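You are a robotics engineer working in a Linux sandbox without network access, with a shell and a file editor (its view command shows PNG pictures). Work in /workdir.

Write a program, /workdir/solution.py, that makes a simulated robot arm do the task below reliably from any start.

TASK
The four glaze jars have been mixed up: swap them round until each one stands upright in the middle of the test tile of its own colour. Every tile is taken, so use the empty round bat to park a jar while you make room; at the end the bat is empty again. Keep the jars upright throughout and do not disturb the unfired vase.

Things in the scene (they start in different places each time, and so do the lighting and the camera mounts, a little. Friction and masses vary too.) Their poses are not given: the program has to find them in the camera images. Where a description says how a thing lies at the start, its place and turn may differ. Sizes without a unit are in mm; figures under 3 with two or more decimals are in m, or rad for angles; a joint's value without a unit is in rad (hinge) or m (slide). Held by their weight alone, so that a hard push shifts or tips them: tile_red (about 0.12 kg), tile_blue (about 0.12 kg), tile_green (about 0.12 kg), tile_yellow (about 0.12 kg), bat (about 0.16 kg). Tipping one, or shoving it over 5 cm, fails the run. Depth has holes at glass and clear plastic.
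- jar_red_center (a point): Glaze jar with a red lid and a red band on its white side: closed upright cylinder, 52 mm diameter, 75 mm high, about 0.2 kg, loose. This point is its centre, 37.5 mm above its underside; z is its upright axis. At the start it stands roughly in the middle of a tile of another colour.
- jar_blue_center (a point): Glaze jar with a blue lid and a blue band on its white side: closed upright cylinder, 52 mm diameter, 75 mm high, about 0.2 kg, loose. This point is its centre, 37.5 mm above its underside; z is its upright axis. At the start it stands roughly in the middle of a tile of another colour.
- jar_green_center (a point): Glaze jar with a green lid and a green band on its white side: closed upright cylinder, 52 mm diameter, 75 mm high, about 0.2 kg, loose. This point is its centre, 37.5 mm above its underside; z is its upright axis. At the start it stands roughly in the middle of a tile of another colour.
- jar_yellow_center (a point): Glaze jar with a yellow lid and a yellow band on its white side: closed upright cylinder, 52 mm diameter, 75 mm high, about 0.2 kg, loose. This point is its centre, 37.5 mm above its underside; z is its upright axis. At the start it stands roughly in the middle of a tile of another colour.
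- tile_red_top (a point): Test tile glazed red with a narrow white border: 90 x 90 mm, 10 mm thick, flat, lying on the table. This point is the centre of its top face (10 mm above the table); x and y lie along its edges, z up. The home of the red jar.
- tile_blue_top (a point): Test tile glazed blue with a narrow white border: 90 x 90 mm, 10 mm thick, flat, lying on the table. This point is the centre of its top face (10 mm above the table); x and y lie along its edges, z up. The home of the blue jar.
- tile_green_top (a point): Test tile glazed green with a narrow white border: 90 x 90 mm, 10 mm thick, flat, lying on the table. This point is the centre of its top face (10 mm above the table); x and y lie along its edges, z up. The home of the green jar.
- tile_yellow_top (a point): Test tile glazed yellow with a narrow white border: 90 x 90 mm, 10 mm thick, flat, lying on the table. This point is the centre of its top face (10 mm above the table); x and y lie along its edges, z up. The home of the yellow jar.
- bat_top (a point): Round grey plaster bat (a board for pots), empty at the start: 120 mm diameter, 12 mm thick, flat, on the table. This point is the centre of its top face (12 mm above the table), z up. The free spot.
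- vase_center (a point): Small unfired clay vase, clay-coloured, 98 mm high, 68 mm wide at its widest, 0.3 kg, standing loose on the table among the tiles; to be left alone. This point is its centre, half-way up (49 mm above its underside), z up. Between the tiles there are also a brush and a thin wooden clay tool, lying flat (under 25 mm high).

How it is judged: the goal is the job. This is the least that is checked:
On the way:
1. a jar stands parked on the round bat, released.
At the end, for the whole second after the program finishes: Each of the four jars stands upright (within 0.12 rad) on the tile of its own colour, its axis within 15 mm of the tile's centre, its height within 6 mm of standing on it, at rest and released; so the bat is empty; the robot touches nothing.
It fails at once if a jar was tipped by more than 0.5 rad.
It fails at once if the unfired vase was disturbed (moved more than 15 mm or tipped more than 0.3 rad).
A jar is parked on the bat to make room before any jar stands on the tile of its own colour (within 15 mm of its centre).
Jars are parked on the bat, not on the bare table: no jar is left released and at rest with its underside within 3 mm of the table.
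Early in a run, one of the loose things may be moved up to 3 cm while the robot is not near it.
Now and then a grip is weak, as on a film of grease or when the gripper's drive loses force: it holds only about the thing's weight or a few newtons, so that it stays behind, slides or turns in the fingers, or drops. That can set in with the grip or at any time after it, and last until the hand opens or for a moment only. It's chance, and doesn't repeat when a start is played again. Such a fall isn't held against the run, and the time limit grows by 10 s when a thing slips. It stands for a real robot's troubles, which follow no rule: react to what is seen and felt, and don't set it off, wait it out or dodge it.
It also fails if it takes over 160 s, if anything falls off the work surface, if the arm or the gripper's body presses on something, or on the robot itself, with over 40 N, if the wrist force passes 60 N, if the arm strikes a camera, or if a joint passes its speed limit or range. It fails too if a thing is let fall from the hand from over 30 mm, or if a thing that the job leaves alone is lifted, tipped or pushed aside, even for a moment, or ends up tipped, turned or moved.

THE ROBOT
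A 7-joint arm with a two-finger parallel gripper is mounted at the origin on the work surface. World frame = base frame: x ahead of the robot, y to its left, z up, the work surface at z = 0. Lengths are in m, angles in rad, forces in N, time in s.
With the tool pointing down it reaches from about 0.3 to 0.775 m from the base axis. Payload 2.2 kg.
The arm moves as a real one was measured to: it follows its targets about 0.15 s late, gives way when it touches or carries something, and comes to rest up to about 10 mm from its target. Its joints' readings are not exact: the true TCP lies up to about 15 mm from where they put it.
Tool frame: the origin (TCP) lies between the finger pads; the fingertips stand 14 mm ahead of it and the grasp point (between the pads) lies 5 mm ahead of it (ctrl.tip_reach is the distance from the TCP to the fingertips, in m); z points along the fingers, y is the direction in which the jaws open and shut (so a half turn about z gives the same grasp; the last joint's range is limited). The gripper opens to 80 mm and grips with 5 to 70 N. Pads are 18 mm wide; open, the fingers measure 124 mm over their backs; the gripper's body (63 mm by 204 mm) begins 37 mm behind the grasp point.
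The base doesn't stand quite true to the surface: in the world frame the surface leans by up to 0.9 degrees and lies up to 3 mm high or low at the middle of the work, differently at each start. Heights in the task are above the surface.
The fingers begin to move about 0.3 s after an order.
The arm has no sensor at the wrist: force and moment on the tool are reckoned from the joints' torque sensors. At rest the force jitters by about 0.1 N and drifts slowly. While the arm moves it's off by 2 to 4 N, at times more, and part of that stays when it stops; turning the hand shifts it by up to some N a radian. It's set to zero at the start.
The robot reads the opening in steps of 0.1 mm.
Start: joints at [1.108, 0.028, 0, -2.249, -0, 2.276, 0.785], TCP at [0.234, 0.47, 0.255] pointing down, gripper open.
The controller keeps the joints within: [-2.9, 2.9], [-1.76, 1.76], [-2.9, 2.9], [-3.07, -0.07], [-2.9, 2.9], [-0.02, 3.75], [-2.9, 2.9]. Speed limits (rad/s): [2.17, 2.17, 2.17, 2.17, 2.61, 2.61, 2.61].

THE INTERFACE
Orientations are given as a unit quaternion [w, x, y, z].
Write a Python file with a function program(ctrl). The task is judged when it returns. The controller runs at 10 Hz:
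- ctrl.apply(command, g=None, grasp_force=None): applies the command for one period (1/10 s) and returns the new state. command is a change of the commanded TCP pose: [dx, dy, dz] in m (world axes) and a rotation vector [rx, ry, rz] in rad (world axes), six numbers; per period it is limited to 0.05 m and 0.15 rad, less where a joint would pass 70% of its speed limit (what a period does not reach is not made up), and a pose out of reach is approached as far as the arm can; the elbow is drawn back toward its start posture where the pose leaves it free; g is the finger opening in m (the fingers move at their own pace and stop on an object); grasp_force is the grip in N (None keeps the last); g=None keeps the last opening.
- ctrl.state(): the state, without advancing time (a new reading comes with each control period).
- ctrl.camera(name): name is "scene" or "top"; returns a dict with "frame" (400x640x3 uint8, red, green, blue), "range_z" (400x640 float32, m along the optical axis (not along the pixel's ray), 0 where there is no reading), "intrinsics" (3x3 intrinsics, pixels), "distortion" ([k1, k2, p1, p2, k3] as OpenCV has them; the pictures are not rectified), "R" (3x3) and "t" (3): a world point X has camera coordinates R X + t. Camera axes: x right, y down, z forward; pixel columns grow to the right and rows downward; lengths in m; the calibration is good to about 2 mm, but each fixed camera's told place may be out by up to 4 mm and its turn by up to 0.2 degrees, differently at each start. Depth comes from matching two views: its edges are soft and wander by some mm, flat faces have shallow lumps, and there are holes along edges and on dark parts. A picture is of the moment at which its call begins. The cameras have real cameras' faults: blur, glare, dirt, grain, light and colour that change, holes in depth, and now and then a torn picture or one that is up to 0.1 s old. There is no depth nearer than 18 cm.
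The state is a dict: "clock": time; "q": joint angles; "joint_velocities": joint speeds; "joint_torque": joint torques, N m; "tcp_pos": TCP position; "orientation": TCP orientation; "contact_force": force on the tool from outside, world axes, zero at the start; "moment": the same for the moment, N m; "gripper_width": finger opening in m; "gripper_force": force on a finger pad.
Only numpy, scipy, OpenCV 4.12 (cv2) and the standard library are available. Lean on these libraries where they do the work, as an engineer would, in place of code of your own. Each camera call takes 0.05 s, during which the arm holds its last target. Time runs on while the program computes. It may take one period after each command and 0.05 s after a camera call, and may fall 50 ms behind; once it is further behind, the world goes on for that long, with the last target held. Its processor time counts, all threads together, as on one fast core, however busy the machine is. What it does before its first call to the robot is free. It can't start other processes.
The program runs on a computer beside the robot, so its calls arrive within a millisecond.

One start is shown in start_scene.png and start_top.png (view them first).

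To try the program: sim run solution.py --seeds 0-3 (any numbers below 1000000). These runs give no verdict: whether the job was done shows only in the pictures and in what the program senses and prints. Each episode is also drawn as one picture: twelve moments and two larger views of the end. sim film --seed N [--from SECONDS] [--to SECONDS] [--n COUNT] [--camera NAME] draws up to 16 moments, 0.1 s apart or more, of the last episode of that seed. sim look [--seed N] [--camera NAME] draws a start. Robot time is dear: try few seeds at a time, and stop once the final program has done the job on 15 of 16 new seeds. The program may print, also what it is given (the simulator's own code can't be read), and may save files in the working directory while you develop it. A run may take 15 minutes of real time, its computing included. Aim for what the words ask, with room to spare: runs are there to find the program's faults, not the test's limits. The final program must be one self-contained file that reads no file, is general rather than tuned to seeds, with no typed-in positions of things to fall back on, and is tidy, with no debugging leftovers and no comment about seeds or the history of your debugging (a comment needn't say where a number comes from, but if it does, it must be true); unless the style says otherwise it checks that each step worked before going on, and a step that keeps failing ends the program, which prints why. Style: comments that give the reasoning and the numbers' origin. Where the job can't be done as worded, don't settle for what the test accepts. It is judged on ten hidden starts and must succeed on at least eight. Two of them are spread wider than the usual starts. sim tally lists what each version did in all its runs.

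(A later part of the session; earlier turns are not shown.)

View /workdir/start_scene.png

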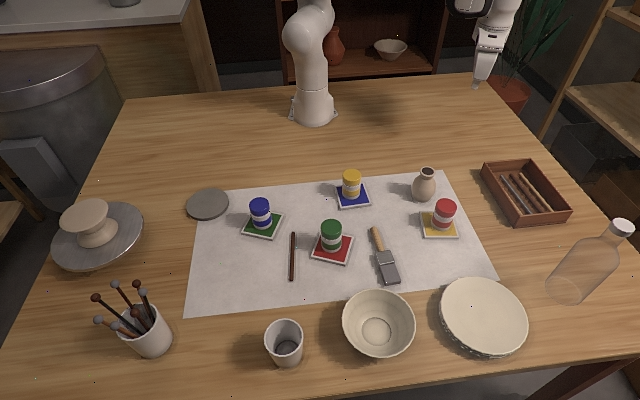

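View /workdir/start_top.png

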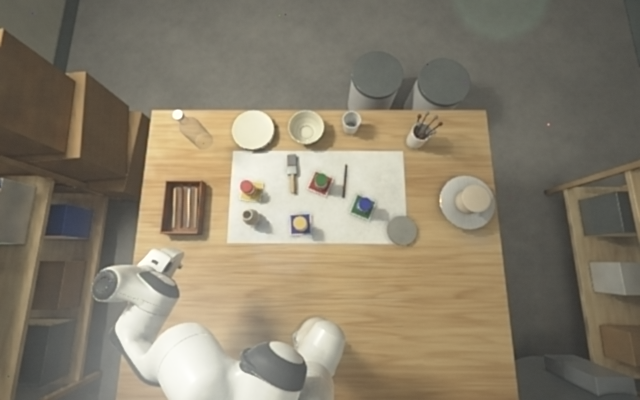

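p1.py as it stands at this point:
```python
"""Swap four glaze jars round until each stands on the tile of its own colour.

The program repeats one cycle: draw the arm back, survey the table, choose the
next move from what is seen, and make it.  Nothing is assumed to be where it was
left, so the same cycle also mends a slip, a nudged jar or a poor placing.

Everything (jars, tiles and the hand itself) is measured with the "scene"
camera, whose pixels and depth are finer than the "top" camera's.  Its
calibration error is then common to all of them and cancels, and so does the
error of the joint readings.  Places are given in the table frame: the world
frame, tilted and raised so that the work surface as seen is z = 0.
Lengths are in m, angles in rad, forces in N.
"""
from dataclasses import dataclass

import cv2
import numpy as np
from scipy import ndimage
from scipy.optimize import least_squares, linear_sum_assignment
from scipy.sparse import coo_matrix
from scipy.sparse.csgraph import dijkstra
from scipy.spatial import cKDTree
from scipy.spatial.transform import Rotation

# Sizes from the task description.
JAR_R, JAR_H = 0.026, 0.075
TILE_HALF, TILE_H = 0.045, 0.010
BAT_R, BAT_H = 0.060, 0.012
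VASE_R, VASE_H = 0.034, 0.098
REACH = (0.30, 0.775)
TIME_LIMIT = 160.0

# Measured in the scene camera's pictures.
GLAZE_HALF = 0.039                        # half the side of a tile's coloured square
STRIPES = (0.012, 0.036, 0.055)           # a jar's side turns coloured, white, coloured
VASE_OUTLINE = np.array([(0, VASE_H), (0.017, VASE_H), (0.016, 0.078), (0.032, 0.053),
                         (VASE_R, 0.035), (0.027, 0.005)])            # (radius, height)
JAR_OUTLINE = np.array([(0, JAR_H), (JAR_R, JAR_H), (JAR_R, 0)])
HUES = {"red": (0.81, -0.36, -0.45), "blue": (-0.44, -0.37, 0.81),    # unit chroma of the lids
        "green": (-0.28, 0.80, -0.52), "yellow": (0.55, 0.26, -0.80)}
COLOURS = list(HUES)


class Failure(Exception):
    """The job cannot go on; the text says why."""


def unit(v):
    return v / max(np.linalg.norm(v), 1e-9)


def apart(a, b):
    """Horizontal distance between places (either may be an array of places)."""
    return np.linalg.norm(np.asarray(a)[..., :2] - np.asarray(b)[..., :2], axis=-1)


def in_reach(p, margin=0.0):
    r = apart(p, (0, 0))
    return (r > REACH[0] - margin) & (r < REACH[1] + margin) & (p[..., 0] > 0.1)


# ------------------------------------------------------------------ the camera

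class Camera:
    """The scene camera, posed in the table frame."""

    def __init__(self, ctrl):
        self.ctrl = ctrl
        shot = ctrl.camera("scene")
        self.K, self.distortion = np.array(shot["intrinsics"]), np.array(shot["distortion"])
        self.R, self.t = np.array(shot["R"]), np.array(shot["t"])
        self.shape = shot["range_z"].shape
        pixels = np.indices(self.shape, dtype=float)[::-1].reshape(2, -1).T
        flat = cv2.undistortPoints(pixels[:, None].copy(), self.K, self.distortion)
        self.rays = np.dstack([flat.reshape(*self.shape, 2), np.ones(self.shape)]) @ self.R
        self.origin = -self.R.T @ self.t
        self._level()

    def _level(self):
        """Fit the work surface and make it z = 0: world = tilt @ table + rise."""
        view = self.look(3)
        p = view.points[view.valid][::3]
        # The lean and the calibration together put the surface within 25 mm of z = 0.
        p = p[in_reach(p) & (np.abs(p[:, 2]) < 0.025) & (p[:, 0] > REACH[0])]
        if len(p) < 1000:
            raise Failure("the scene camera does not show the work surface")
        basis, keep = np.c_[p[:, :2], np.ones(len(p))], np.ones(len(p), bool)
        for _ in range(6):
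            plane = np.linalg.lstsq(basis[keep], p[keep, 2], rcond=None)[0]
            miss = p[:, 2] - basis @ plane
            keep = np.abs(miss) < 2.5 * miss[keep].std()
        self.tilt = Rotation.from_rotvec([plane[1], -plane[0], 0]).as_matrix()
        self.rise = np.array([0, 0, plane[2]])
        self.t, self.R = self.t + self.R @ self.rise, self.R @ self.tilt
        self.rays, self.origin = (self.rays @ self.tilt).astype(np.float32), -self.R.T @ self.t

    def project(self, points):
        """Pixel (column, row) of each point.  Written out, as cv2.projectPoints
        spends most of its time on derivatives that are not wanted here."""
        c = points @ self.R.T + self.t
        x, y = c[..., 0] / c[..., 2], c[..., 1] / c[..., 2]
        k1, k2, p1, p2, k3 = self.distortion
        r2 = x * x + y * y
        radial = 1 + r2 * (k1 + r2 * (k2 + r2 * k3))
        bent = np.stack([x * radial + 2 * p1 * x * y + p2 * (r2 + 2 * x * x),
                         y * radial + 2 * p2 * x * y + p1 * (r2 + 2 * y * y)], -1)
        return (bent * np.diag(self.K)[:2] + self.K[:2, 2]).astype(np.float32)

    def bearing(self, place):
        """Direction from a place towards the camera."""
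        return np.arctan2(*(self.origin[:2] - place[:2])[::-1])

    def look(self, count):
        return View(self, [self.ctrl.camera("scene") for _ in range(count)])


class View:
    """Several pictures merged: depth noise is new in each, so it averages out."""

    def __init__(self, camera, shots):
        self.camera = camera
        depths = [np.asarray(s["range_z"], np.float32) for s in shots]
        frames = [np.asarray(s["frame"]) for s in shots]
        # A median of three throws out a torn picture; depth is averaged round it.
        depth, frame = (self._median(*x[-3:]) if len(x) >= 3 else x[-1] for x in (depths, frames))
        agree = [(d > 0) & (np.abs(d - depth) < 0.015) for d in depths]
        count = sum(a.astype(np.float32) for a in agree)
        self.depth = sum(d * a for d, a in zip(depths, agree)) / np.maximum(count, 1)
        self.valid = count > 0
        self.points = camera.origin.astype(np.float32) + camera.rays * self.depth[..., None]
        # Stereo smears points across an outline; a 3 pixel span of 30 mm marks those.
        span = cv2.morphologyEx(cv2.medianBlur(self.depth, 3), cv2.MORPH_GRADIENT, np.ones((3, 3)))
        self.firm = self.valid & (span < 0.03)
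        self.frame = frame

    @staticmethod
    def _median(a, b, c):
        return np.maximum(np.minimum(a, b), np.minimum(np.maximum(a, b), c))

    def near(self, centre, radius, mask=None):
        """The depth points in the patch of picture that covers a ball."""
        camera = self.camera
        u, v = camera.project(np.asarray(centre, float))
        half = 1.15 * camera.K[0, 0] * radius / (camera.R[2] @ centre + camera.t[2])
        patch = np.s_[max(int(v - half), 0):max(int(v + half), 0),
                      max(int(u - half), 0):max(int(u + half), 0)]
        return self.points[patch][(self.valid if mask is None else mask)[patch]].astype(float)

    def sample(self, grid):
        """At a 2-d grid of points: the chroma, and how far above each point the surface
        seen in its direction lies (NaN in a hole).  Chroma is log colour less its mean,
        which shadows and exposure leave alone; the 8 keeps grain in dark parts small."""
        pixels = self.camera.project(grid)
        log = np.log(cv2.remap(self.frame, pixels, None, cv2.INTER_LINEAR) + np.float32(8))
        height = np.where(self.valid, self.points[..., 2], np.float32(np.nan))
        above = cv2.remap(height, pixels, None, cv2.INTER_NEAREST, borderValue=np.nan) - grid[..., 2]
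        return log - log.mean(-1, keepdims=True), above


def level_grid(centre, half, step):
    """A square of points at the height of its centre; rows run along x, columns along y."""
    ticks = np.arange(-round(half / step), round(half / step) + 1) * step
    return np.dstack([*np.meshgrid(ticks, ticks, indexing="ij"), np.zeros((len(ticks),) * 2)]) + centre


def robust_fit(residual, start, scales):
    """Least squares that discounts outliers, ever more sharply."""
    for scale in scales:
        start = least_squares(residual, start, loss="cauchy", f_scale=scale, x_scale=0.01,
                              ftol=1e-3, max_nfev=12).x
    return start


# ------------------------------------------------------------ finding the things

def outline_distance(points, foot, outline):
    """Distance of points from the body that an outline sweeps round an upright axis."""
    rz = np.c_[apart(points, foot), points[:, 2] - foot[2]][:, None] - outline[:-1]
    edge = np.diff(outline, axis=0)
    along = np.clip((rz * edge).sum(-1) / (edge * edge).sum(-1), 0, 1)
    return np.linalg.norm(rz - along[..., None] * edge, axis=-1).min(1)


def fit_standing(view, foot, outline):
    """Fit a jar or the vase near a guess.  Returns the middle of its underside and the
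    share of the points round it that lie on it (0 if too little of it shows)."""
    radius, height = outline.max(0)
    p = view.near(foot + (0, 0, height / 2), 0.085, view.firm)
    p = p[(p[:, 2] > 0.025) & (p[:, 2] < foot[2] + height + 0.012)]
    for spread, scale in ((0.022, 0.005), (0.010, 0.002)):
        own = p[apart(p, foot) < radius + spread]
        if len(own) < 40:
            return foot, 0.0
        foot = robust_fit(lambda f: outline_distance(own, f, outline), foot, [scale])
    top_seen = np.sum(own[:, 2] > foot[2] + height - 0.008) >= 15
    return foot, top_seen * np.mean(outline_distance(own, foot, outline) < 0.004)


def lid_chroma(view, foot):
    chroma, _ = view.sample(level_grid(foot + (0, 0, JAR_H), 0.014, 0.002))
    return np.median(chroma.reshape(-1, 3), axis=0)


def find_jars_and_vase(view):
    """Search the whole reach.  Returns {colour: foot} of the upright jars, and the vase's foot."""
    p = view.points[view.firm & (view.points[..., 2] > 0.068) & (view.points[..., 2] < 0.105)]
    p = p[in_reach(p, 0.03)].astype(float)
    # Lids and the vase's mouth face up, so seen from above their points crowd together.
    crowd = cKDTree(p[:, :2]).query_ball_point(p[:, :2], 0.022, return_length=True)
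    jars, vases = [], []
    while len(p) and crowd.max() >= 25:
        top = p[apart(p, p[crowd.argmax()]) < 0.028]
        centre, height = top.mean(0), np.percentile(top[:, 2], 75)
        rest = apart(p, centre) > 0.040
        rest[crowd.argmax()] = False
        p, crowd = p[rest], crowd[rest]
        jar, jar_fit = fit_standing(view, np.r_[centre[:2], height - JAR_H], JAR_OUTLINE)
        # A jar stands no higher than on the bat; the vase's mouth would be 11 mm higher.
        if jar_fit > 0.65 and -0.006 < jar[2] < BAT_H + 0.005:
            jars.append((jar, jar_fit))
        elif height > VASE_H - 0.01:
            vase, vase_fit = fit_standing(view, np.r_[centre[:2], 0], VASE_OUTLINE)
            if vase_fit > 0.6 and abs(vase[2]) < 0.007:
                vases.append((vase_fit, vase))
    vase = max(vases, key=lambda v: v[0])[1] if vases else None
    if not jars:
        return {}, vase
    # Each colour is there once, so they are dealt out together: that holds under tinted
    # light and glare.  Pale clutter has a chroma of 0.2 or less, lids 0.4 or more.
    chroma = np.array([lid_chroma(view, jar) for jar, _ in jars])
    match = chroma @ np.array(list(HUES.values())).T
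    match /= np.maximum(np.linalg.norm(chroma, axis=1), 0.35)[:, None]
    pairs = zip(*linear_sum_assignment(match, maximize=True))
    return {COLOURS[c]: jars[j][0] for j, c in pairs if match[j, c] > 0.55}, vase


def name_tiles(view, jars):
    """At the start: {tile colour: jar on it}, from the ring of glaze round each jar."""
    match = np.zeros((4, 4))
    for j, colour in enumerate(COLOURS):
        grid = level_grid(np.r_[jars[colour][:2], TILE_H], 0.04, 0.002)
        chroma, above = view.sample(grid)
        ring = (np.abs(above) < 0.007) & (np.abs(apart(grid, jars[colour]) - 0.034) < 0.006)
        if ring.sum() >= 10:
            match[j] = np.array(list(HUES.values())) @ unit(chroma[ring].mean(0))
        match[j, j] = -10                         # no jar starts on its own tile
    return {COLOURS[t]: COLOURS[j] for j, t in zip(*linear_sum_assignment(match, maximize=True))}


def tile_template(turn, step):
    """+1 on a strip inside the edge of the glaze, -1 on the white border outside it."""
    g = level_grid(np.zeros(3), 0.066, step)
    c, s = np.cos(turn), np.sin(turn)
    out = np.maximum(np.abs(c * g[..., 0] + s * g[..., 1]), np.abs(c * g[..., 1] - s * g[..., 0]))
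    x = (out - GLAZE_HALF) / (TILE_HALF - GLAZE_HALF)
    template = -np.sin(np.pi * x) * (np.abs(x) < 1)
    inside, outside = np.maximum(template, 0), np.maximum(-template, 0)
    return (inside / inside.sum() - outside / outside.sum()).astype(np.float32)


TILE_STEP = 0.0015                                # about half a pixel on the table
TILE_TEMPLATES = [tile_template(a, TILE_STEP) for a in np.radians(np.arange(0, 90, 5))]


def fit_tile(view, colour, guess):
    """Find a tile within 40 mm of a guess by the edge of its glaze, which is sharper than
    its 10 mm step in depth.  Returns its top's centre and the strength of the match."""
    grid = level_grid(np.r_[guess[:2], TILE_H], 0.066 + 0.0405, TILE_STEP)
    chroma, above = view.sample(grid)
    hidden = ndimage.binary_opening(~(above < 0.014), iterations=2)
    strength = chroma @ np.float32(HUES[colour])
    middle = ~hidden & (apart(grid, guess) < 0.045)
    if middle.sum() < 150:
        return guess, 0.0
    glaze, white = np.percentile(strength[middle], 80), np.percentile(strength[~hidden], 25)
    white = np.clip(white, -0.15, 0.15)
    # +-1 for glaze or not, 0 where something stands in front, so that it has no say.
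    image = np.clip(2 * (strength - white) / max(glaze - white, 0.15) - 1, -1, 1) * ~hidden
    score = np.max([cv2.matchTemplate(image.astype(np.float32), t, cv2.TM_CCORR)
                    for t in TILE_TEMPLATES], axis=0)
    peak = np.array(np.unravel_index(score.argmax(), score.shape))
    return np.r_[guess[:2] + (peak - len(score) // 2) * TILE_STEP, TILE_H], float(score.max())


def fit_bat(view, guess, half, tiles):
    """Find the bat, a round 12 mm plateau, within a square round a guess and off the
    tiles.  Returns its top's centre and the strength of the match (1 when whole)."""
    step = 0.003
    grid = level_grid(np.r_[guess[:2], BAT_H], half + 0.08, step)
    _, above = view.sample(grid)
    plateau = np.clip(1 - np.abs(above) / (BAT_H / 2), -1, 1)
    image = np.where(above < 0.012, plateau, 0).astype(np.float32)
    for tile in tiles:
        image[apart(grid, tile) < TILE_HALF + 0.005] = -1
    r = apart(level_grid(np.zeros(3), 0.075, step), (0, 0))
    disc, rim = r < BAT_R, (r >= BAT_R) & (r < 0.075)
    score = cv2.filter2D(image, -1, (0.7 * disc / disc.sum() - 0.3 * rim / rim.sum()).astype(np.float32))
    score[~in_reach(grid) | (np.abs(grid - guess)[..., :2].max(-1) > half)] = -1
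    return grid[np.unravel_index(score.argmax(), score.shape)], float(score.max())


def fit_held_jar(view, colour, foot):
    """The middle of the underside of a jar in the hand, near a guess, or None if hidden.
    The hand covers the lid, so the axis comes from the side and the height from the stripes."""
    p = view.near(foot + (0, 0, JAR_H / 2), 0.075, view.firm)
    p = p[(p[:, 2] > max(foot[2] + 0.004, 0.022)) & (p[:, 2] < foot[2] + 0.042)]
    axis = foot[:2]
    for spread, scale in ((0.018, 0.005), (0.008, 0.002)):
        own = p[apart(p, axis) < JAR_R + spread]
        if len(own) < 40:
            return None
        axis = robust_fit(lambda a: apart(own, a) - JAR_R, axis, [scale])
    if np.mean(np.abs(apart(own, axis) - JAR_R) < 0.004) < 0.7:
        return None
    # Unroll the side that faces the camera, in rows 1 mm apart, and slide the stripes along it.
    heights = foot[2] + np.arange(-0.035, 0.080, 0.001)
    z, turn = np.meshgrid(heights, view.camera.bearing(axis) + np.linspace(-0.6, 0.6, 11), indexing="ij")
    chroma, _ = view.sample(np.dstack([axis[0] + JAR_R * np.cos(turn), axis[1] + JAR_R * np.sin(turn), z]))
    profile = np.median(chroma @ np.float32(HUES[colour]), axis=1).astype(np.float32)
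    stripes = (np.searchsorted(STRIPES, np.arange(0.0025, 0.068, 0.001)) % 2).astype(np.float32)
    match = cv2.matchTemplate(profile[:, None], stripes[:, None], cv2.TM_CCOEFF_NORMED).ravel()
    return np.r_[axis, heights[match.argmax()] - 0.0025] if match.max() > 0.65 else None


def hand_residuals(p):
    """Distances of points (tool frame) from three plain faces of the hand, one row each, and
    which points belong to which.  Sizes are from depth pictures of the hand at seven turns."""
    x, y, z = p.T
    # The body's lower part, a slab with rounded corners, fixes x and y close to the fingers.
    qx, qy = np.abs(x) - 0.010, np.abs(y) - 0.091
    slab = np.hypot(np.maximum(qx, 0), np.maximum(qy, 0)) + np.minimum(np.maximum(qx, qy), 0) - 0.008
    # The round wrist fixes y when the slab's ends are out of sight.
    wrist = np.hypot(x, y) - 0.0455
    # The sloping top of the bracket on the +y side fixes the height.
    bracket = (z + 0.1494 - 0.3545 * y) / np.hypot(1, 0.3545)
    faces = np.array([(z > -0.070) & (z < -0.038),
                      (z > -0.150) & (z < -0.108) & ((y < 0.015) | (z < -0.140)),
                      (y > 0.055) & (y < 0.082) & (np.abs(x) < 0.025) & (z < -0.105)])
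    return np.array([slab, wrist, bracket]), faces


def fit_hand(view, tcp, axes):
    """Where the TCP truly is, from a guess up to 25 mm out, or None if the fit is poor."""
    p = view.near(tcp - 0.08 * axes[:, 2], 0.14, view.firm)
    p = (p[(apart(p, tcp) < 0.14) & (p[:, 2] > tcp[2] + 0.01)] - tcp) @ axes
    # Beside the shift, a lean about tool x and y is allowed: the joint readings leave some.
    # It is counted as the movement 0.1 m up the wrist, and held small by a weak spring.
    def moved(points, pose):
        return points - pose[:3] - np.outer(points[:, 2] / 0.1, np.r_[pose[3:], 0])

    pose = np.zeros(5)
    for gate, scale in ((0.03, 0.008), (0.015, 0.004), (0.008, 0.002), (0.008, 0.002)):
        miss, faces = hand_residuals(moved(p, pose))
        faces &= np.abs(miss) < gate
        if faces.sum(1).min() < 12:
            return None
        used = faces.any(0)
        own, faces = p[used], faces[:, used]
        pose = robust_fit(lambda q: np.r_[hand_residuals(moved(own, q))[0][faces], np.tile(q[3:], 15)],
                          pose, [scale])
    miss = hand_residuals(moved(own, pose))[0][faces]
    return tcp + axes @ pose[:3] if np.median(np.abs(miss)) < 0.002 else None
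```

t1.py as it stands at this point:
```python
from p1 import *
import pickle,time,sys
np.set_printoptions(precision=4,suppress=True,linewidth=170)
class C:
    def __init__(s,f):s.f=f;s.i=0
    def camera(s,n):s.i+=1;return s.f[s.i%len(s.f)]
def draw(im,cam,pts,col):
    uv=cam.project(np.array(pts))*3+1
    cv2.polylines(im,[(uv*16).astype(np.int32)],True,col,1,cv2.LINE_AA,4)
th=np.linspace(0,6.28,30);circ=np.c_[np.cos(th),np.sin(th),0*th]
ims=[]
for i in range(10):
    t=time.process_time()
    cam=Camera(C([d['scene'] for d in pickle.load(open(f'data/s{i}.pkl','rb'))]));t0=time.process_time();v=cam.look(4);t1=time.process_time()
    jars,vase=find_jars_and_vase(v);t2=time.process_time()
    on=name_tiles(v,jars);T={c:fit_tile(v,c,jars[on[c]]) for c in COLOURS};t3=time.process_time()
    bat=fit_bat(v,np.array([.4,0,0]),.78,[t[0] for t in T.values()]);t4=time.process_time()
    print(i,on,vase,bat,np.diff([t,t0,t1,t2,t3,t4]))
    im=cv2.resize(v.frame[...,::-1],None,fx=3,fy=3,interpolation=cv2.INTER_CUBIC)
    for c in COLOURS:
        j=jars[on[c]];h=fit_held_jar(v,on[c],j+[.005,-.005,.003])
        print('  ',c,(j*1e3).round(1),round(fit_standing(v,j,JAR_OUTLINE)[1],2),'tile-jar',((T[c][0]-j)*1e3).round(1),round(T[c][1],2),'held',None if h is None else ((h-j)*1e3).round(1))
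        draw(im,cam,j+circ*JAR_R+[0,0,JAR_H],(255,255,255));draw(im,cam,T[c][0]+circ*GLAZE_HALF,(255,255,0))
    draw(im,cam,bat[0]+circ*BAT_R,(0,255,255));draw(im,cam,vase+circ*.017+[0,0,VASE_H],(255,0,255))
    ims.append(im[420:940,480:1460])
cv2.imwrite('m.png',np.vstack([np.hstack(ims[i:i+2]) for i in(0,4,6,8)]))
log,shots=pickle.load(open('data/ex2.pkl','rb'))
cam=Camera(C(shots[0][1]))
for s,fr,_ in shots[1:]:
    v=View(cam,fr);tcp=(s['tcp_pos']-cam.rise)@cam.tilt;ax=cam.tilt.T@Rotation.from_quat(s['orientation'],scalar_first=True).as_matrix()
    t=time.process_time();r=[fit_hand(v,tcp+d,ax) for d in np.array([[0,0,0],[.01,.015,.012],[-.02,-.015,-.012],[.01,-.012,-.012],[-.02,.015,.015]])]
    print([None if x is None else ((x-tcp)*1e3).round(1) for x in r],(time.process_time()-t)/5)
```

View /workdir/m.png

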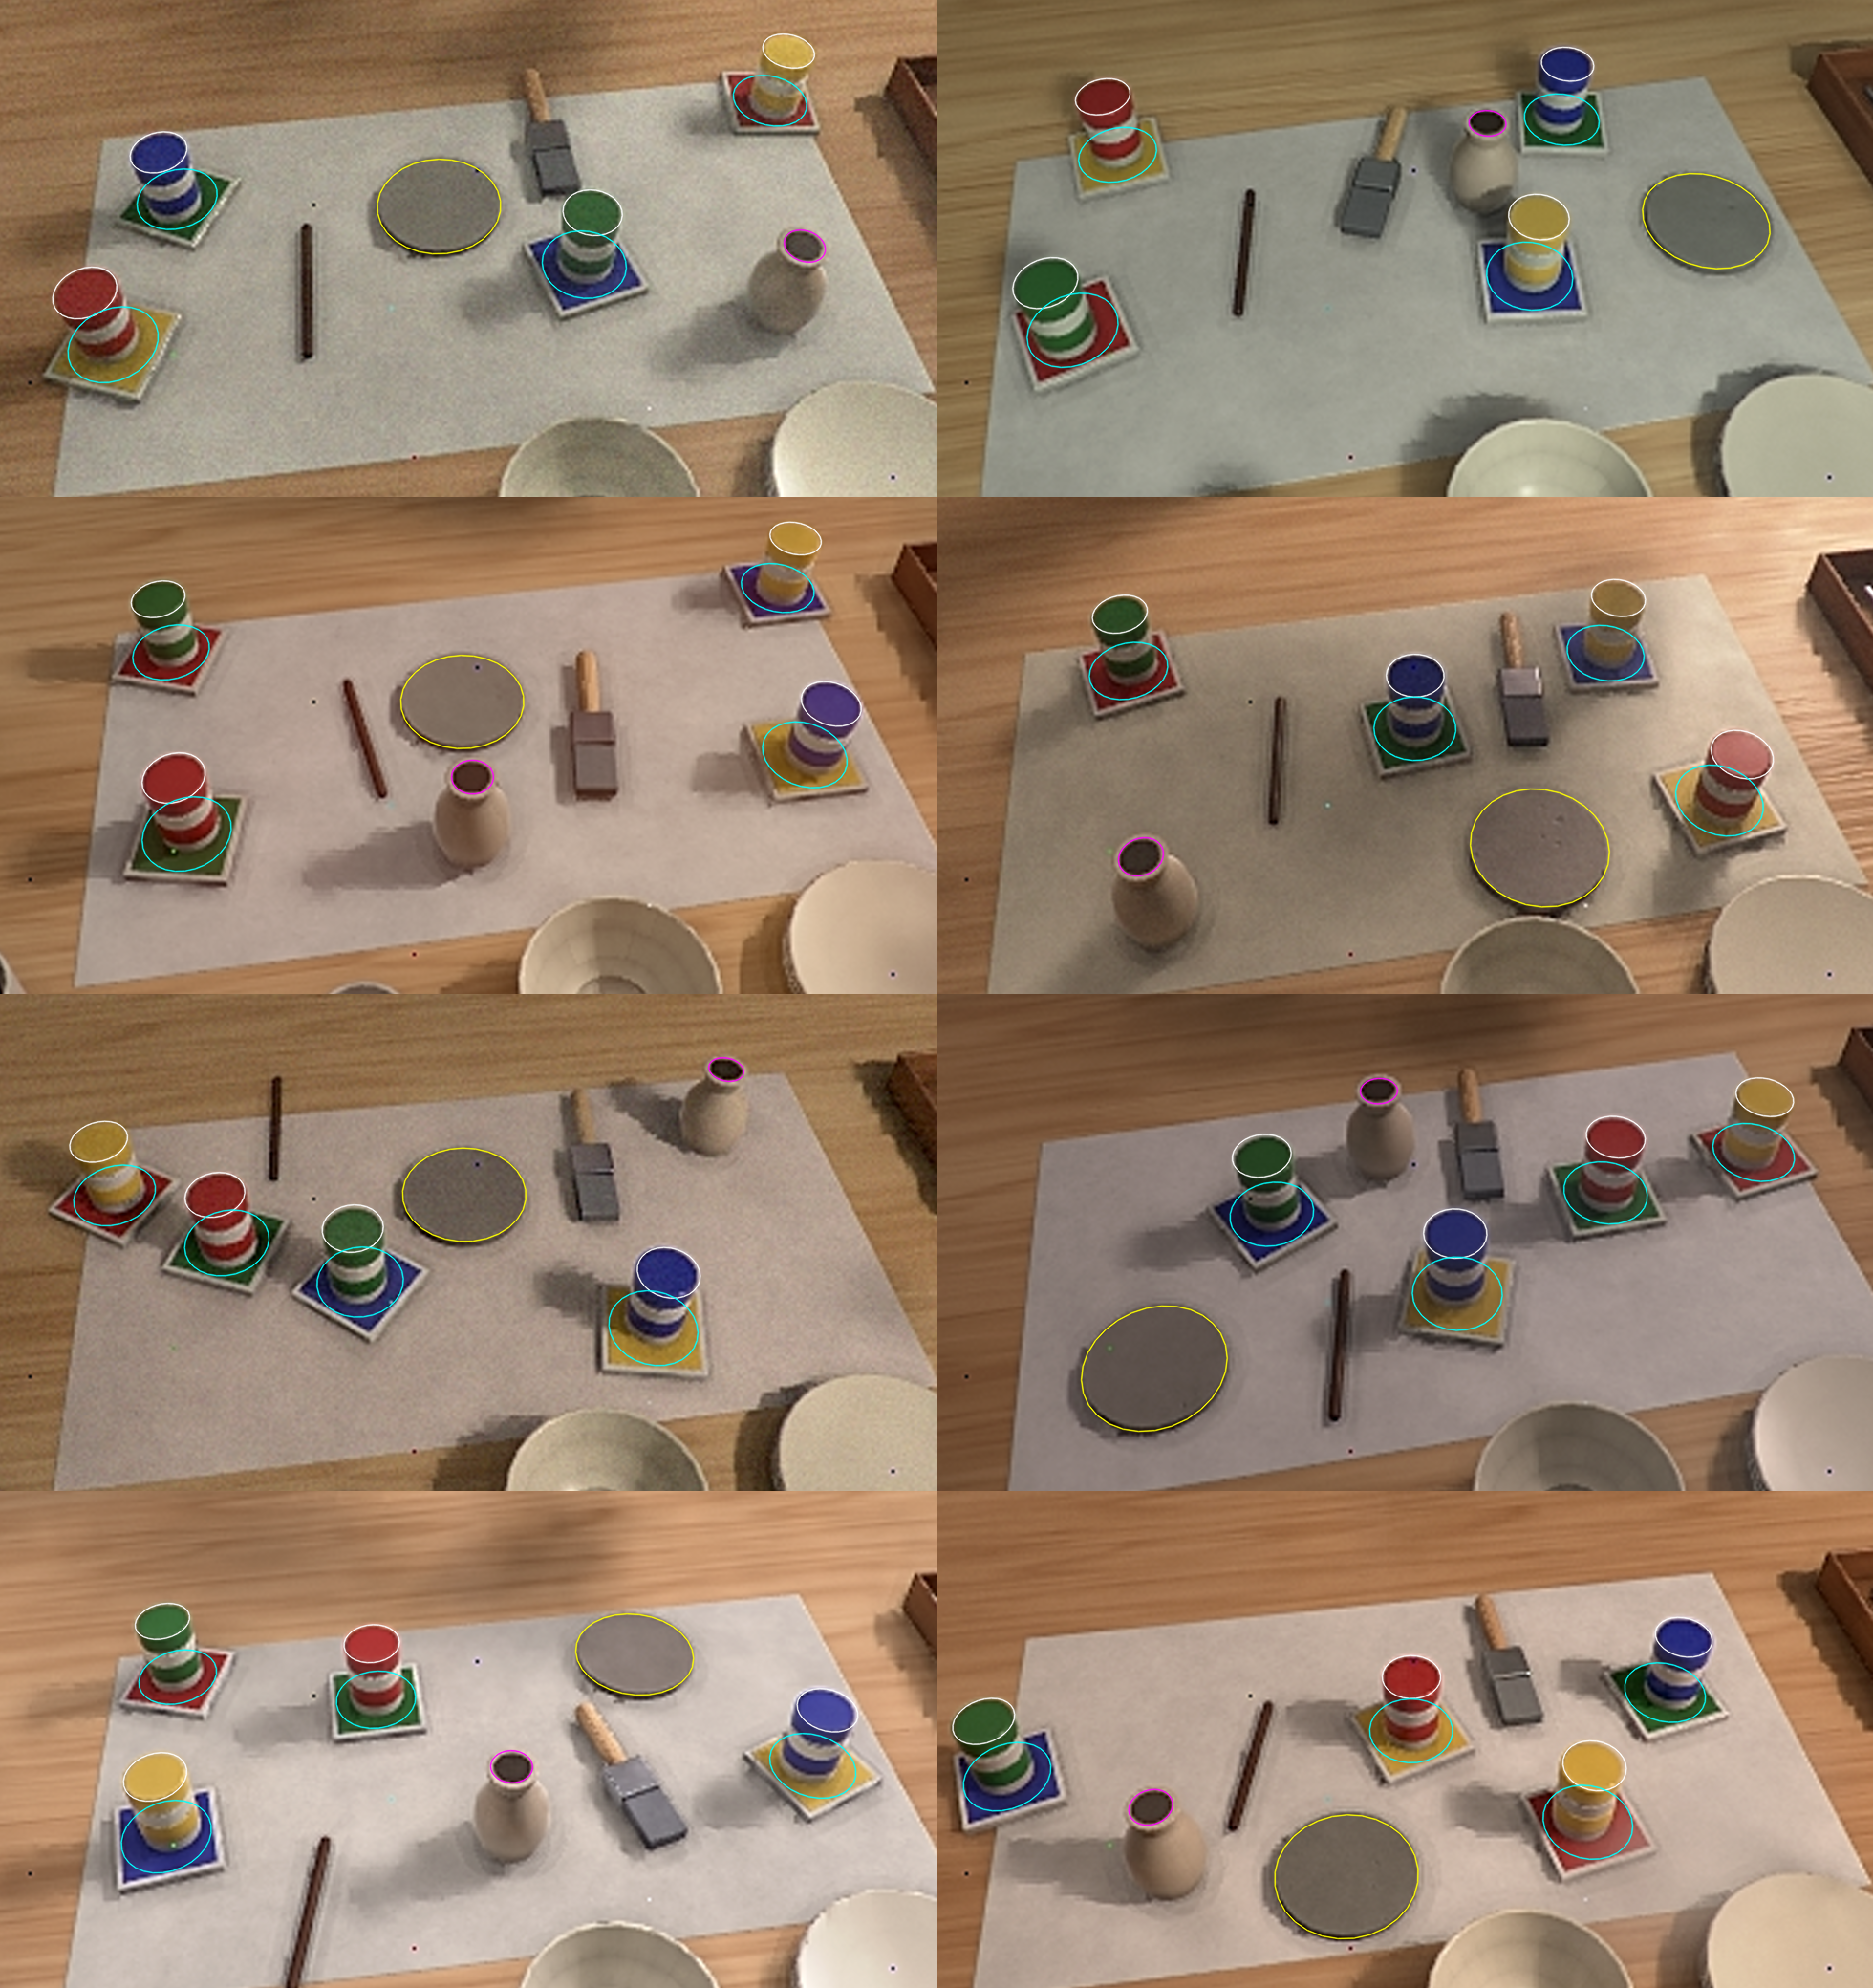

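```bash
cd /workdir; python3 - <<'E'
s=open('p1.py').read()
s=s.replace("STRIPES = (0.012, 0.036, 0.055) ","STRIPES = (0.013, 0.037, 0.056) ")
s=s.replace('''    pose = np.zeros(5)
    for gate, scale in ((0.03, 0.008), (0.015, 0.004), (0.008, 0.002), (0.008, 0.002)):
''','''    # A coarse search comes first, so that the fit starts on the right faces.
    shifts = (np.indices((7, 7, 7)).reshape(3, -1).T - 3) * 0.007
    miss, faces = hand_residuals((p[::7] - shifts[:, None]).reshape(-1, 3))
    hits = (faces * np.exp(-(miss / 0.005) ** 2)).reshape(3, len(shifts), len(p[::7])).sum(2)
    pose = np.r_[shifts[np.sqrt(hits).sum(0).argmax()], 0, 0]
    for gate, scale in ((0.012, 0.004), (0.008, 0.002), (0.008, 0.002)):
''')
s=s.replace('''@ axes
    # Beside''','''@ axes

    # Beside''')
open('p1.py','w').write(s)
E
OMP_NUM_THREADS=1 python3 t1.py | tail -8
cat > p2.py <<'E'


# --------------------------------------------------------------------- the arm

PERIOD = 0.1
TIP = 0.014                # fingertips ahead of the TCP
BODY = 0.032               # the gripper's body behind the TCP (37 mm behind the grasp point)
OPEN = 0.080
GRIP_FORCE = 40.0          # 20 times a jar's weight, and well inside the gripper's range
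GRIP_HEIGHT = JAR_H - 0.018   # TCP above a jar's underside: pads wholly on it, body 14 mm clear
HOVER = 0.145              # TCP height at which the fingertips clear the vase by 33 mm
CARRY_LOW = 0.035          # a carried jar's underside: 10 mm over the brush, yet a short fall
CARRY_HIGH = VASE_H + 0.025


class Slip(Exception):
    """The jar is no longer properly in the hand."""


class Arm:
    """Moves the TCP in the table frame, tool pointing down; yaw is the heading of tool x."""

    def __init__(self, ctrl, camera):
        self.ctrl, self.camera = ctrl, camera
        self.state = ctrl.state()
        self.error = np.zeros(3)       # true TCP less the reported one, as last seen
        self.trim = np.zeros(3)        # added to the target to beat joint friction and sag
        self.sent = self.reported()    # the commanded position, which the controller doesn't tell
        self.targets = [self.sent] * 3
        self.sent_axes = self.axes()
        self.yaw = np.arctan2(self.sent_axes[1, 0], self.sent_axes[0, 0])

    def reported(self):
        return (np.array(self.state["tcp_pos"]) - self.camera.rise) @ self.camera.tilt

    def tcp(self):
        return self.reported() + self.error

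    def target(self):
        return self.targets[-1] + self.error

    def axes(self):
        w, x, y, z = self.state["orientation"]
        return self.camera.tilt.T @ Rotation.from_quat([x, y, z, w]).as_matrix()

    def step(self, target, gain=0.25, **gripper):
        """One control period towards a target."""
        self.targets = self.targets[1:] + [target - self.error]
        axes = Rotation.from_euler("xz", [np.pi, self.yaw]).as_matrix()
        turn = Rotation.from_matrix(axes @ self.sent_axes.T).as_rotvec()
        wanted = self.targets[-1] + self.trim
        command = np.r_[self.camera.tilt @ (wanted - self.sent), self.camera.tilt @ turn]
        self.sent, self.sent_axes = wanted, axes
        self.state = self.ctrl.apply(command, **gripper)
        # The arm runs one and a half periods late, so it is compared with that older target.
        lag = (self.targets[0] + self.targets[1]) / 2 - self.reported()
        self.trim = np.clip(self.trim + gain * lag, -0.02, 0.02)

    def follow(self, waypoints, speed, yaw=None, watch=None):
        """Follow a path at up to a speed, easing in and out; watch() is called each period."""
        path = np.vstack([self.target(), waypoints])
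        marks = np.r_[0, np.cumsum(np.linalg.norm(np.diff(path, axis=0), axis=1) + 1e-9)]
        yaw0, yaw1 = self.yaw, self.yaw if yaw is None else yaw
        # 0.9 rad/s keeps the turn well under the controller's 0.15 rad a period.
        cruise = max(marks[-1] / speed, abs(yaw1 - yaw0) / 0.9)
        ramp = min(0.6, 0.3 + cruise / 2)
        duration = max(cruise, ramp) + ramp
        t = np.arange(0.5, np.ceil(duration / PERIOD)) * PERIOD
        pace = np.sin(np.pi / 2 * np.clip(np.minimum(t, t[-1] + PERIOD / 2 - t) / ramp, 0, 1)) ** 2
        for done in np.cumsum(pace) / pace.sum():
            self.yaw = yaw0 + done * (yaw1 - yaw0)
            self.step(np.array([np.interp(done * marks[-1], marks, axis) for axis in path.T]))
            if watch:
                watch()

    def settle(self, tolerance=0.0015, watch=None):
        """Wait, a second at most, for the arm to rest on its target."""
        for _ in range(10):
            before = self.reported()
            self.step(self.target())
            if watch:
                watch()
            if (np.linalg.norm(self.tcp() - self.target()) < tolerance
                    and np.linalg.norm(self.reported() - before) < 0.001):
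                break

    def hold(self, periods, **gripper):
        for _ in range(periods):
            self.step(self.target(), gain=0, **gripper)

    def fingers(self, opening):
        """Order the fingers and wait out their 0.3 s delay and their travel."""
        self.hold(5, g=opening, grasp_force=GRIP_FORCE)
        for _ in range(15):
            before = self.state["gripper_width"]
            self.hold(1)
            if abs(self.state["gripper_width"] - before) < 0.0003:
                break
        return self.state["gripper_width"]

    def lower(self, depth, speed, touch):
        """Go straight down by up to depth; stop, and return True, if the upward force
        rises by touch.  The force is compared with its recent past, as it drifts in motion."""
        start, forces = self.target(), [self.state["contact_force"][2]]
        drops = np.r_[np.arange(speed * PERIOD, depth, speed * PERIOD), [depth] * 3]
        for drop in drops:
            # No trim in height: it would wind up against whatever is touched.
            self.step(start - (0, 0, drop), gain=np.array([0.25, 0.25, 0]))
            forces.append(self.state["contact_force"][2])
            if forces[-1] - np.median(forces[-7:-1]) > touch:
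                self.step(np.r_[start[:2], self.tcp()[2]], gain=0)
                return True
        return False

    def calibrate(self, view):
        """Find the hand in a view taken at rest and correct the TCP by it."""
        self.state = self.ctrl.state()
        seen = fit_hand(view, self.tcp(), self.axes())
        # 15 mm from the joint readings, and as much again allowed for the camera.
        if seen is None or np.linalg.norm(seen - self.reported()) > 0.03:
            return False
        self.error = seen - self.reported()
        return True


# ------------------------------------------------------------- the table's state

class Table:
    """Where everything is, as last seen."""

    def __init__(self, camera):
        self.camera = camera
        self.jars, self.vase, self.spots = {}, None, {}
        self.survey()

    def survey(self):
        """With the arm out of the way, find everything afresh."""
        for _ in range(4):
            view = self.camera.look(5)
            jars, vase = find_jars_and_vase(view)
            if len(jars) < len(COLOURS):
                trouble = "no upright jar is seen for " + ", ".join(c for c in COLOURS if c not in jars)
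            elif vase is None and self.vase is None:
                trouble = "the vase is not seen"
            elif not self.spots and not self._find_spots(view, jars):
                trouble = "the tiles and the bat are not all seen"
            else:
                self.jars, self.vase = jars, self.vase if vase is None else vase
                for name in self.spots:
                    self.refresh_spot(view, name)
                self._find_clutter(view)
                return
        raise Failure(trouble)

    def _find_spots(self, view, jars):
        fits = {tile: fit_tile(view, tile, jars[jar]) for tile, jar in name_tiles(view, jars).items()}
        fits["bat"] = fit_bat(view, np.zeros(3), REACH[1], [centre for centre, _ in fits.values()])
        if min(strength for _, strength in fits.values()) > 0.3:
            self.spots = {name: centre for name, (centre, _) in fits.items()}
        return bool(self.spots)

    def _find_clutter(self, view):
        """Depth points of all else: tall things, and low ones such as the brush."""
        height = cv2.medianBlur(np.ascontiguousarray(view.points[..., 2]), 3)
        raised = ndimage.binary_opening(view.firm & (height > 0.005) & (height < 0.16), np.ones((2, 2)))
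        p = view.points[raised].astype(float)
        p = p[in_reach(p, 0.12)]
        for centre, radius, _ in self.standing():
            p = p[apart(p, centre) > radius + 0.018]
        self.tall = p[p[:, 2] > 0.03]
        self.low = p[p[:, 2] <= 0.03]
        for centre in self.spots.values():         # tiles and the bat reach 64 mm at most
            self.low = self.low[apart(self.low, centre) > 0.068]

    def refresh_spot(self, view, name):
        """Follow a tile or the bat, which may have been nudged; keep the old place if hidden."""
        if name == "bat":
            centre, strength = fit_bat(view, self.spots[name], 0.04, [self.spots[c] for c in COLOURS])
        else:
            centre, strength = fit_tile(view, name, self.spots[name])
        if strength > 0.5:
            self.spots[name] = centre

    def refresh_standing(self, view, held=None):
        """Follow the jars and the vase likewise.  Returns the colours of the jars seen."""
        seen = []
        for colour in COLOURS:
            if colour != held:
                foot, fit = fit_standing(view, self.jars[colour], JAR_OUTLINE)
                if fit > 0.8:
                    self.jars[colour] = foot
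                    seen.append(colour)
        foot, fit = fit_standing(view, self.vase, VASE_OUTLINE)
        if fit > 0.75:
            self.vase = foot
        return seen

    def standing(self, but=None):
        """(foot, radius, height of top) of the vase and the jars."""
        return [(self.vase, VASE_R, VASE_H)] + [
            (foot, JAR_R, foot[2] + JAR_H) for colour, foot in self.jars.items() if colour != but]

    def spot_of(self, colour):
        """The tile or bat that a jar stands on, or None."""
        name = min(self.spots, key=lambda n: apart(self.spots[n], self.jars[colour]))
        return name if apart(self.spots[name], self.jars[colour]) < 0.048 else None

    def is_free(self, name, colour):
        """Whether a jar can be set there with 25 mm to spare from the others."""
        return all(apart(foot, self.spots[name]) > 2 * JAR_R + 0.025
                   for other, foot in self.jars.items() if other != colour)

    def choose_yaw(self, foot, colour):
        """The hand's yaw for gripping or releasing a jar standing at foot.  Broadside to the
        camera shows the jar best; it turns from that only to keep clear of things."""
        ring = np.linspace(0, 2 * np.pi, 24, endpoint=False)
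        ring = np.c_[np.cos(ring), np.sin(ring), np.zeros(24)]
        points = [self.tall] + [np.r_[centre[:2], top] + radius * ring
                                for centre, radius, top in self.standing(colour)[1:]]
        points += [self.vase + (0, 0, z) + radius * ring for radius, z in VASE_OUTLINE]
        p = np.vstack(points) - (foot + (0, 0, GRIP_HEIGHT))
        p = p[apart(p, (0, 0)) < 0.2]

        def merit(turn):
            yaw = self.camera.bearing(foot) + turn
            x, y = np.abs(p[:, :2] @ (np.cos(yaw), np.sin(yaw))), np.abs(p[:, :2] @ (-np.sin(yaw), np.cos(yaw)))
            # The open fingers and the body, as boxes that go on upwards.
            gaps = [np.linalg.norm(np.maximum(np.c_[x - half_x, y - half_y, bottom - p[:, 2]], 0), axis=1)
                    for half_x, half_y, bottom in ((0.011, 0.062, -TIP), (0.032, 0.102, BODY))]
            return min(0.035, np.min(gaps, initial=1)) - 0.012 * turn ** 2

        return self.camera.bearing(foot) + max(np.linspace(-1.1, 1.1, 23), key=merit)

    def route(self, colour, start, goal):
        """A way for a carried jar round the other things, so that if it slips it falls a short
        way onto bare table.  Returns the path and whether it is clear at the low height."""
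        step = 0.01
        grid = np.dstack(np.meshgrid(np.arange(0.2, 0.8, step), np.arange(-0.6, 0.6, step), indexing="ij"))
        cells, index = grid.reshape(-1, 2), np.arange(grid[..., 0].size).reshape(grid.shape[:2])

        def distance(points, places):
            return cKDTree(points[:, :2]).query(places, distance_upper_bound=0.1)[0]

        def gap(places):
            """Room beside the jar and the fingers on it (38 mm from its axis at the tips)."""
            return np.min([distance(self.tall, places)] + [
                apart(places, centre) - radius for centre, radius, _ in self.standing(colour)], axis=0) - 0.038

        # Cost per metre: steep near tall things, high over the brush and the clay tool,
        # and a little over other tiles and the bat, whose edges could tip a falling jar.
        cost = 1 + 60 * np.clip(1 - gap(cells) / 0.05, 0, None) ** 3
        cost += 5 * np.clip((0.055 - distance(self.low, cells)) / 0.02, 0, 1)
        for centre in self.spots.values():
            if min(apart(centre, start), apart(centre, goal)) > 0.05:
                cost += 2 * (apart(cells, centre) < 0.085)
        cost += 100 * ~in_reach(cells, -0.03)
        pairs = [(index[:-1], index[1:]), (index[:, :-1], index[:, 1:]),
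                 (index[:-1, :-1], index[1:, 1:]), (index[:-1, 1:], index[1:, :-1])]
        a, b = (np.concatenate([pair[k].ravel() for pair in pairs]) for k in (0, 1))
        graph = coo_matrix((apart(cells[a], cells[b]) * (cost[a] + cost[b]), (a, b)), (len(cells),) * 2)
        _, towards_goal = dijkstra(graph, directed=False, indices=apart(cells, goal).argmin(),
                                   return_predecessors=True)
        chain = [apart(cells, start).argmin()]
        while towards_goal[chain[-1]] >= 0:
            chain.append(towards_goal[chain[-1]])
        path = np.vstack([start[:2], cells[chain[1:-1]], goal[:2]])
        path[1:-1] = ndimage.gaussian_filter1d(path, 2, axis=0, mode="nearest")[1:-1]
        # 18 mm covers the arm's straying from its path and the error in the things' places.
        return path, gap(path).min() > 0.018


# --------------------------------------------------------------------- the job

CENTRED = 0.008            # a jar seen further than this from its tile's centre is set again
MOVE_TIME = 15.0           # the least time worth having in hand before another move


class Job:
    def __init__(self, ctrl):
        self.ctrl = ctrl
        self.camera = Camera(ctrl)
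        self.arm = Arm(ctrl, self.camera)
        self.table = Table(self.camera)
        self.recentred = dict.fromkeys(COLOURS, 0)

    def run(self):
        setbacks = 0
        while move := self.next_move():
            if self.ctrl.state()["clock"] > TIME_LIMIT - MOVE_TIME + 10 * setbacks:
                raise Failure("time has run out")
            colour, spot = move
            print(f"{self.ctrl.state()['clock']:5.1f} s: {colour} jar to {spot}")
            try:
                self.pick(colour)
                self.carry(colour, spot)
                self.place(colour, spot)
            except Slip as slip:
                print(f"        {slip}")
                setbacks += 1
            self.withdraw()
            if setbacks > 5:
                raise Failure("the moves keep going wrong")
            self.table.survey()
        for colour in COLOURS:
            miss = apart(self.table.jars[colour], self.table.spots[colour])
            print(f"{colour} jar stands {1000 * miss:.0f} mm from its tile's centre")

    def next_move(self):
        """(jar, spot) to do next, or None when all are home.  A cycle of jars is opened by
        parking one on the bat; the rest then follow one another into the freed tile."""
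        table, hand = self.table, self.arm.tcp()
        away = [c for c in COLOURS if table.spot_of(c) != c]
        # A jar that has fallen onto bare table comes first, then the nearest.
        away.sort(key=lambda c: (table.spot_of(c) is not None, apart(table.jars[c], hand)))
        for colour in away:
            if table.is_free(colour, colour):
                return colour, colour
            if table.spot_of(colour) is None:
                for spot in ["bat"] + COLOURS:
                    if table.is_free(spot, colour):
                        return colour, spot
        if away:
            # The parked jar travels to the bat and back from it, so take the one nearest to it.
            colour = min(away, key=lambda c: apart(table.jars[c], table.spots["bat"])
                         + apart(table.spots[c], table.spots["bat"]))
            if table.spot_of(colour) == "bat" or not table.is_free("bat", colour):
                raise Failure("there is no free spot to move a jar to")
            return colour, "bat"
        for colour in COLOURS:
            if apart(table.jars[colour], table.spots[colour]) > CENTRED:
                self.recentred[colour] += 1
                if self.recentred[colour] > 2:
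                    raise Failure(f"the {colour} jar will not stay in the middle of its tile")
                return colour, colour
        return None

    def pick(self, colour):
        arm, table = self.arm, self.table
        for _ in range(4):
            foot = table.jars[colour]
            yaw = table.choose_yaw(foot, colour)
            arm.follow(np.r_[foot[:2], HOVER], 0.35, yaw)
            arm.settle(0.004)
            view = self.camera.look(4)
            if colour not in table.refresh_standing(view):
                raise Slip(f"the {colour} jar is not where it was")
            # Go on once the hand is seen, and no thing has been moved in the meantime.
            if (arm.calibrate(view) and apart(foot, table.jars[colour]) < 0.008
                    and abs(table.choose_yaw(table.jars[colour], colour) - yaw) < 0.25):
                break
        else:
            raise Failure("the hand cannot be lined up over the jar")
        foot = table.jars[colour]
        arm.follow(foot + (0, 0, JAR_H + TIP + 0.010), 0.12)
        arm.settle(0.002)
        if arm.lower(arm.tcp()[2] - foot[2] - GRIP_HEIGHT, 0.06, touch=8):
            raise Slip("the fingers met something on the way down")
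        arm.settle()
        if abs(arm.fingers(0.0) - 2 * JAR_R) > 0.004:
            raise Slip(f"the fingers did not close on the {colour} jar")
        self.hang = foot - arm.tcp()               # the jar's underside, from the TCP

    def check_grip(self):
        if self.arm.state["gripper_width"] < 2 * JAR_R - 0.006:
            raise Slip("the jar has left the fingers")

    def see_held_jar(self, colour):
        """Look at the hand and the jar in it, and update both.  Returns the view."""
        arm = self.arm
        view = self.camera.look(4)
        arm.calibrate(view)
        foot = fit_held_jar(view, colour, arm.tcp() + self.hang)
        if foot is not None:
            self.hang = foot - arm.tcp()
        self.table.refresh_standing(view, held=colour)
        return view

    def carry(self, colour, spot):
        arm, table = self.arm, self.table
        start = arm.target() + self.hang
        arm.follow(np.r_[start[:2], CARRY_LOW] - self.hang, 0.06, watch=self.check_grip)
        arm.settle(0.003, self.check_grip)
        view = self.see_held_jar(colour)
        if self.hang[2] < -GRIP_HEIGHT - 0.008:
            self.set_down(start[2])
            raise Slip(f"the {colour} jar slid in the fingers")
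        table.refresh_spot(view, spot)
        goal = table.spots[spot]
        path, clear = table.route(colour, start, goal)
        height = CARRY_LOW if clear else CARRY_HIGH
        if not clear:
            arm.follow(np.r_[start[:2], height] - self.hang, 0.15, watch=self.check_grip)
        offset = np.r_[0, 0, height - self.hang[2]]
        arm.follow(np.c_[path, np.zeros(len(path))] + offset, 0.2, table.choose_yaw(goal, colour), self.check_grip)
        if not clear:
            arm.settle(0.003, self.check_grip)
            arm.calibrate(self.camera.look(3))
            arm.follow(np.r_[goal[:2], CARRY_LOW - self.hang[2]], 0.12, watch=self.check_grip)

    def place(self, colour, spot):
        arm, table = self.arm, self.table
        for _ in range(3):
            arm.settle(0.002, self.check_grip)
            view = self.see_held_jar(colour)
            table.refresh_spot(view, spot)
            goal = table.spots[spot]
            miss = apart(arm.tcp() + self.hang, goal)
            arm.follow(goal + (0, 0, 0.010) - self.hang, 0.06, watch=self.check_grip)
            # A short correction is made accurately; after a long one, look again.
            if miss < 0.012:
                break
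        arm.settle(watch=self.check_grip)
        self.set_down(goal[2])

    def set_down(self, height):
        """Lower the jar until what is under it bears it, and let go."""
        arm = self.arm
        # 8 mm past where it should land covers the error in height; the jar's 2 N come off
        # the hand first, so a rise of 4 N is a light press.
        landed = arm.lower(arm.tcp()[2] + self.hang[2] - height + 0.008, 0.02, touch=4)
        print('DBG landed',landed,arm.tcp()[2] + self.hang[2] - height, self.hang)
        if arm.fingers(OPEN) < OPEN - 0.01:
            raise Failure("the fingers do not open")

    def withdraw(self):
        """Open, rise, and draw back to where the arm hides nothing from the camera."""
        arm = self.arm
        if arm.state["gripper_width"] < OPEN - 0.01:
            arm.fingers(OPEN)
        x, y, _ = arm.target()
        arm.follow(np.array([x, y, HOVER - 0.01]), 0.15)
        # The camera looks down at some 45 degrees, so from here the hand covers only
        # what is within 0.27 m of the base in x.
        arm.follow([(x, y, HOVER), (0.40, y, 0.23)], 0.35)


def program(ctrl):
    try:
        Job(ctrl).run()
    except Failure as failure:
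        print(f"Stopped: {failure}.")
E
cat > devtail.py <<'E'


# ---- development logging only
import pickle as _pk
_prog=program
class _W:
    def __init__(s,c): s.c=c; s.log=[]; s.ev=[]
    def apply(s,cmd,**k):
        r=s.c.apply(cmd,**k); a=_A[0]
        s.log.append(dict(r,target=a.targets[-1].copy(),rep=(np.array(r['tcp_pos'])-a.camera.rise)@a.camera.tilt,trim=a.trim.copy(),err=a.error.copy(),k=k)); return r
    def state(s): return s.c.state()
    def camera(s,n): return s.c.camera(n)
_A=[]
def program(ctrl):
    w=_W(ctrl); g=globals(); views=[]
    i0=Arm.__init__
    def ini(s,*a): i0(s,*a); _A.append(s)
    Arm.__init__=ini
    l0=Camera.look
    def look(s,n):
        v=l0(s,n); views.append((ctrl.state()['clock'],v.frame,(v.depth*1e4).clip(0,65535).astype('u2')[:340,80:560])); w.cam=s; return v
    Camera.look=look
    def wrap(n):
        f=g[n]
        def h(*a,**k):
            r=f(*a,**k); w.ev.append((ctrl.state()['clock'],n,a[1:],r)); return r
        g[n]=h
    for n in('fit_hand','fit_held_jar','fit_tile','fit_bat','find_jars_and_vase'): wrap(n)
    r0=Table.route
    def route(s,*a):
        r=r0(s,*a); w.ev.append((ctrl.state()['clock'],'route',(s.tall,s.low,dict(s.jars),s.vase,dict(s.spots)),r)); return r
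    Table.route=route
    try: _prog(w)
    finally:
        c=w.cam; name='data/r%07d.pkl'%int(abs(ctrl.camera('scene')['t'][0])*1e7); print('log',name)
        vs=views if len(views)<=58 else views[:8]+views[-50:]
        _pk.dump(dict(log=w.log,ev=w.ev,views=vs,cam={k:v for k,v in vars(c).items() if k not in('ctrl','rays')}),open(name,'wb'))
E
cat p1.py p2.py > solution.py; cat solution.py devtail.py > dev.py; sim run dev.py --seeds 1
```

```text
[array([-8.6,  2. ,  1. ]), array([-8.6,  2. ,  1. ]), array([-8.6,  2. ,  1. ]), array([-8.6,  2. ,  1. ]), array([-8.6,  2. ,  1. ])] 0.05960469140000004
[array([-7.8,  1.8, -0.3]), array([-7.8,  1.8, -0.3]), array([-7.7,  1.8, -0.3]), array([-7.7,  1.8, -0.3]), array([-7.8,  1.7, -0.3])] 0.06225783539999998
[array([-7.1,  5. , -1.2]), array([-7.1,  4.8, -1.2]), array([-7. ,  5.3, -1.2]), array([-7. ,  5.3, -1.2]), array([-7.1,  4.7, -1.2])] 0.04866591420000006
[array([-9.7,  1.9, -0.3]), array([-9.6,  1.9, -0.3]), array([-9.9,  2. , -0.3]), array([-9.9,  2. , -0.3]), array([-9.6,  1.9, -0.3])] 0.047983658400000094
[array([-9.2,  2.5, -0.1]), array([-9.1,  2.5, -0.1]), array([-9.3,  2.6, -0. ]), array([-9.3,  2.6, -0.1]), array([-9. ,  2.5, -0.1])] 0.04743746580000021
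[array([-8.6,  1. ,  1.6]), array([-8.5,  1. ,  1.6]), array([-8.6,  1. ,  1.6]), array([-8.6,  1. ,  1.6]), array([-8.5,  1. ,  1.6])] 0.06054941119999988
[array([-9.1,  2.2,  2.8]), array([-9. ,  2.3,  2.8]), array([-9.3,  2.2,  2.8]), array([-9.3,  2.2,  2.8]), array([-9. ,  2.3,  2.8])] 0.06559454020000004
[array([-7.7,  2.1, -1.5]), array([-7.6,  2.1, -1.5]), array([-7.8,  2.1, -1.5]), array([-7.8,  2.1, -1.5]), array([-7.6,  2.2, -1.5])] 0.07930809179999976
seed 1: ran (97.97 s, 1.92 s of it while the program computed)
  peaks (forces smoothed over 0.04 s; joint_speed as a share of its limit): {'wrist_N': 6.52, 'joint_speed': 0.53}
  printed:
      0.9 s: blue jar to bat
    DBG landed True -0.0006776147906149381 [-0.00103699 -0.00170386 -0.05610106]
     19.3 s: green jar to green
    DBG landed True 0.0015597705323685419 [-0.00178716 -0.00014894 -0.05721655]
     40.3 s: red jar to red
    DBG landed True 0.0011232319591418117 [ 0.00299966  0.00697914 -0.05481019]
     58.6 s: yellow jar to yellow
    DBG landed True 0.0011744584293817157 [-0.00313987  0.00820714 -0.05514247]
     78.9 s: blue jar to blue
    DBG landed True -0.0005523829146920258 [-0.00143618 -0.00149125 -0.05859288]
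    red jar stands 2 mm from its tile's centre
    blue jar stands 0 mm from its tile's centre
    green jar stands 2 mm from its tile's centre
    yellow jar stands 1 mm from its tile's centre
    log data/r0988030.pkl
seed 1 drawn, picture: /workdir/pics/film_12_1.png
1 run
```

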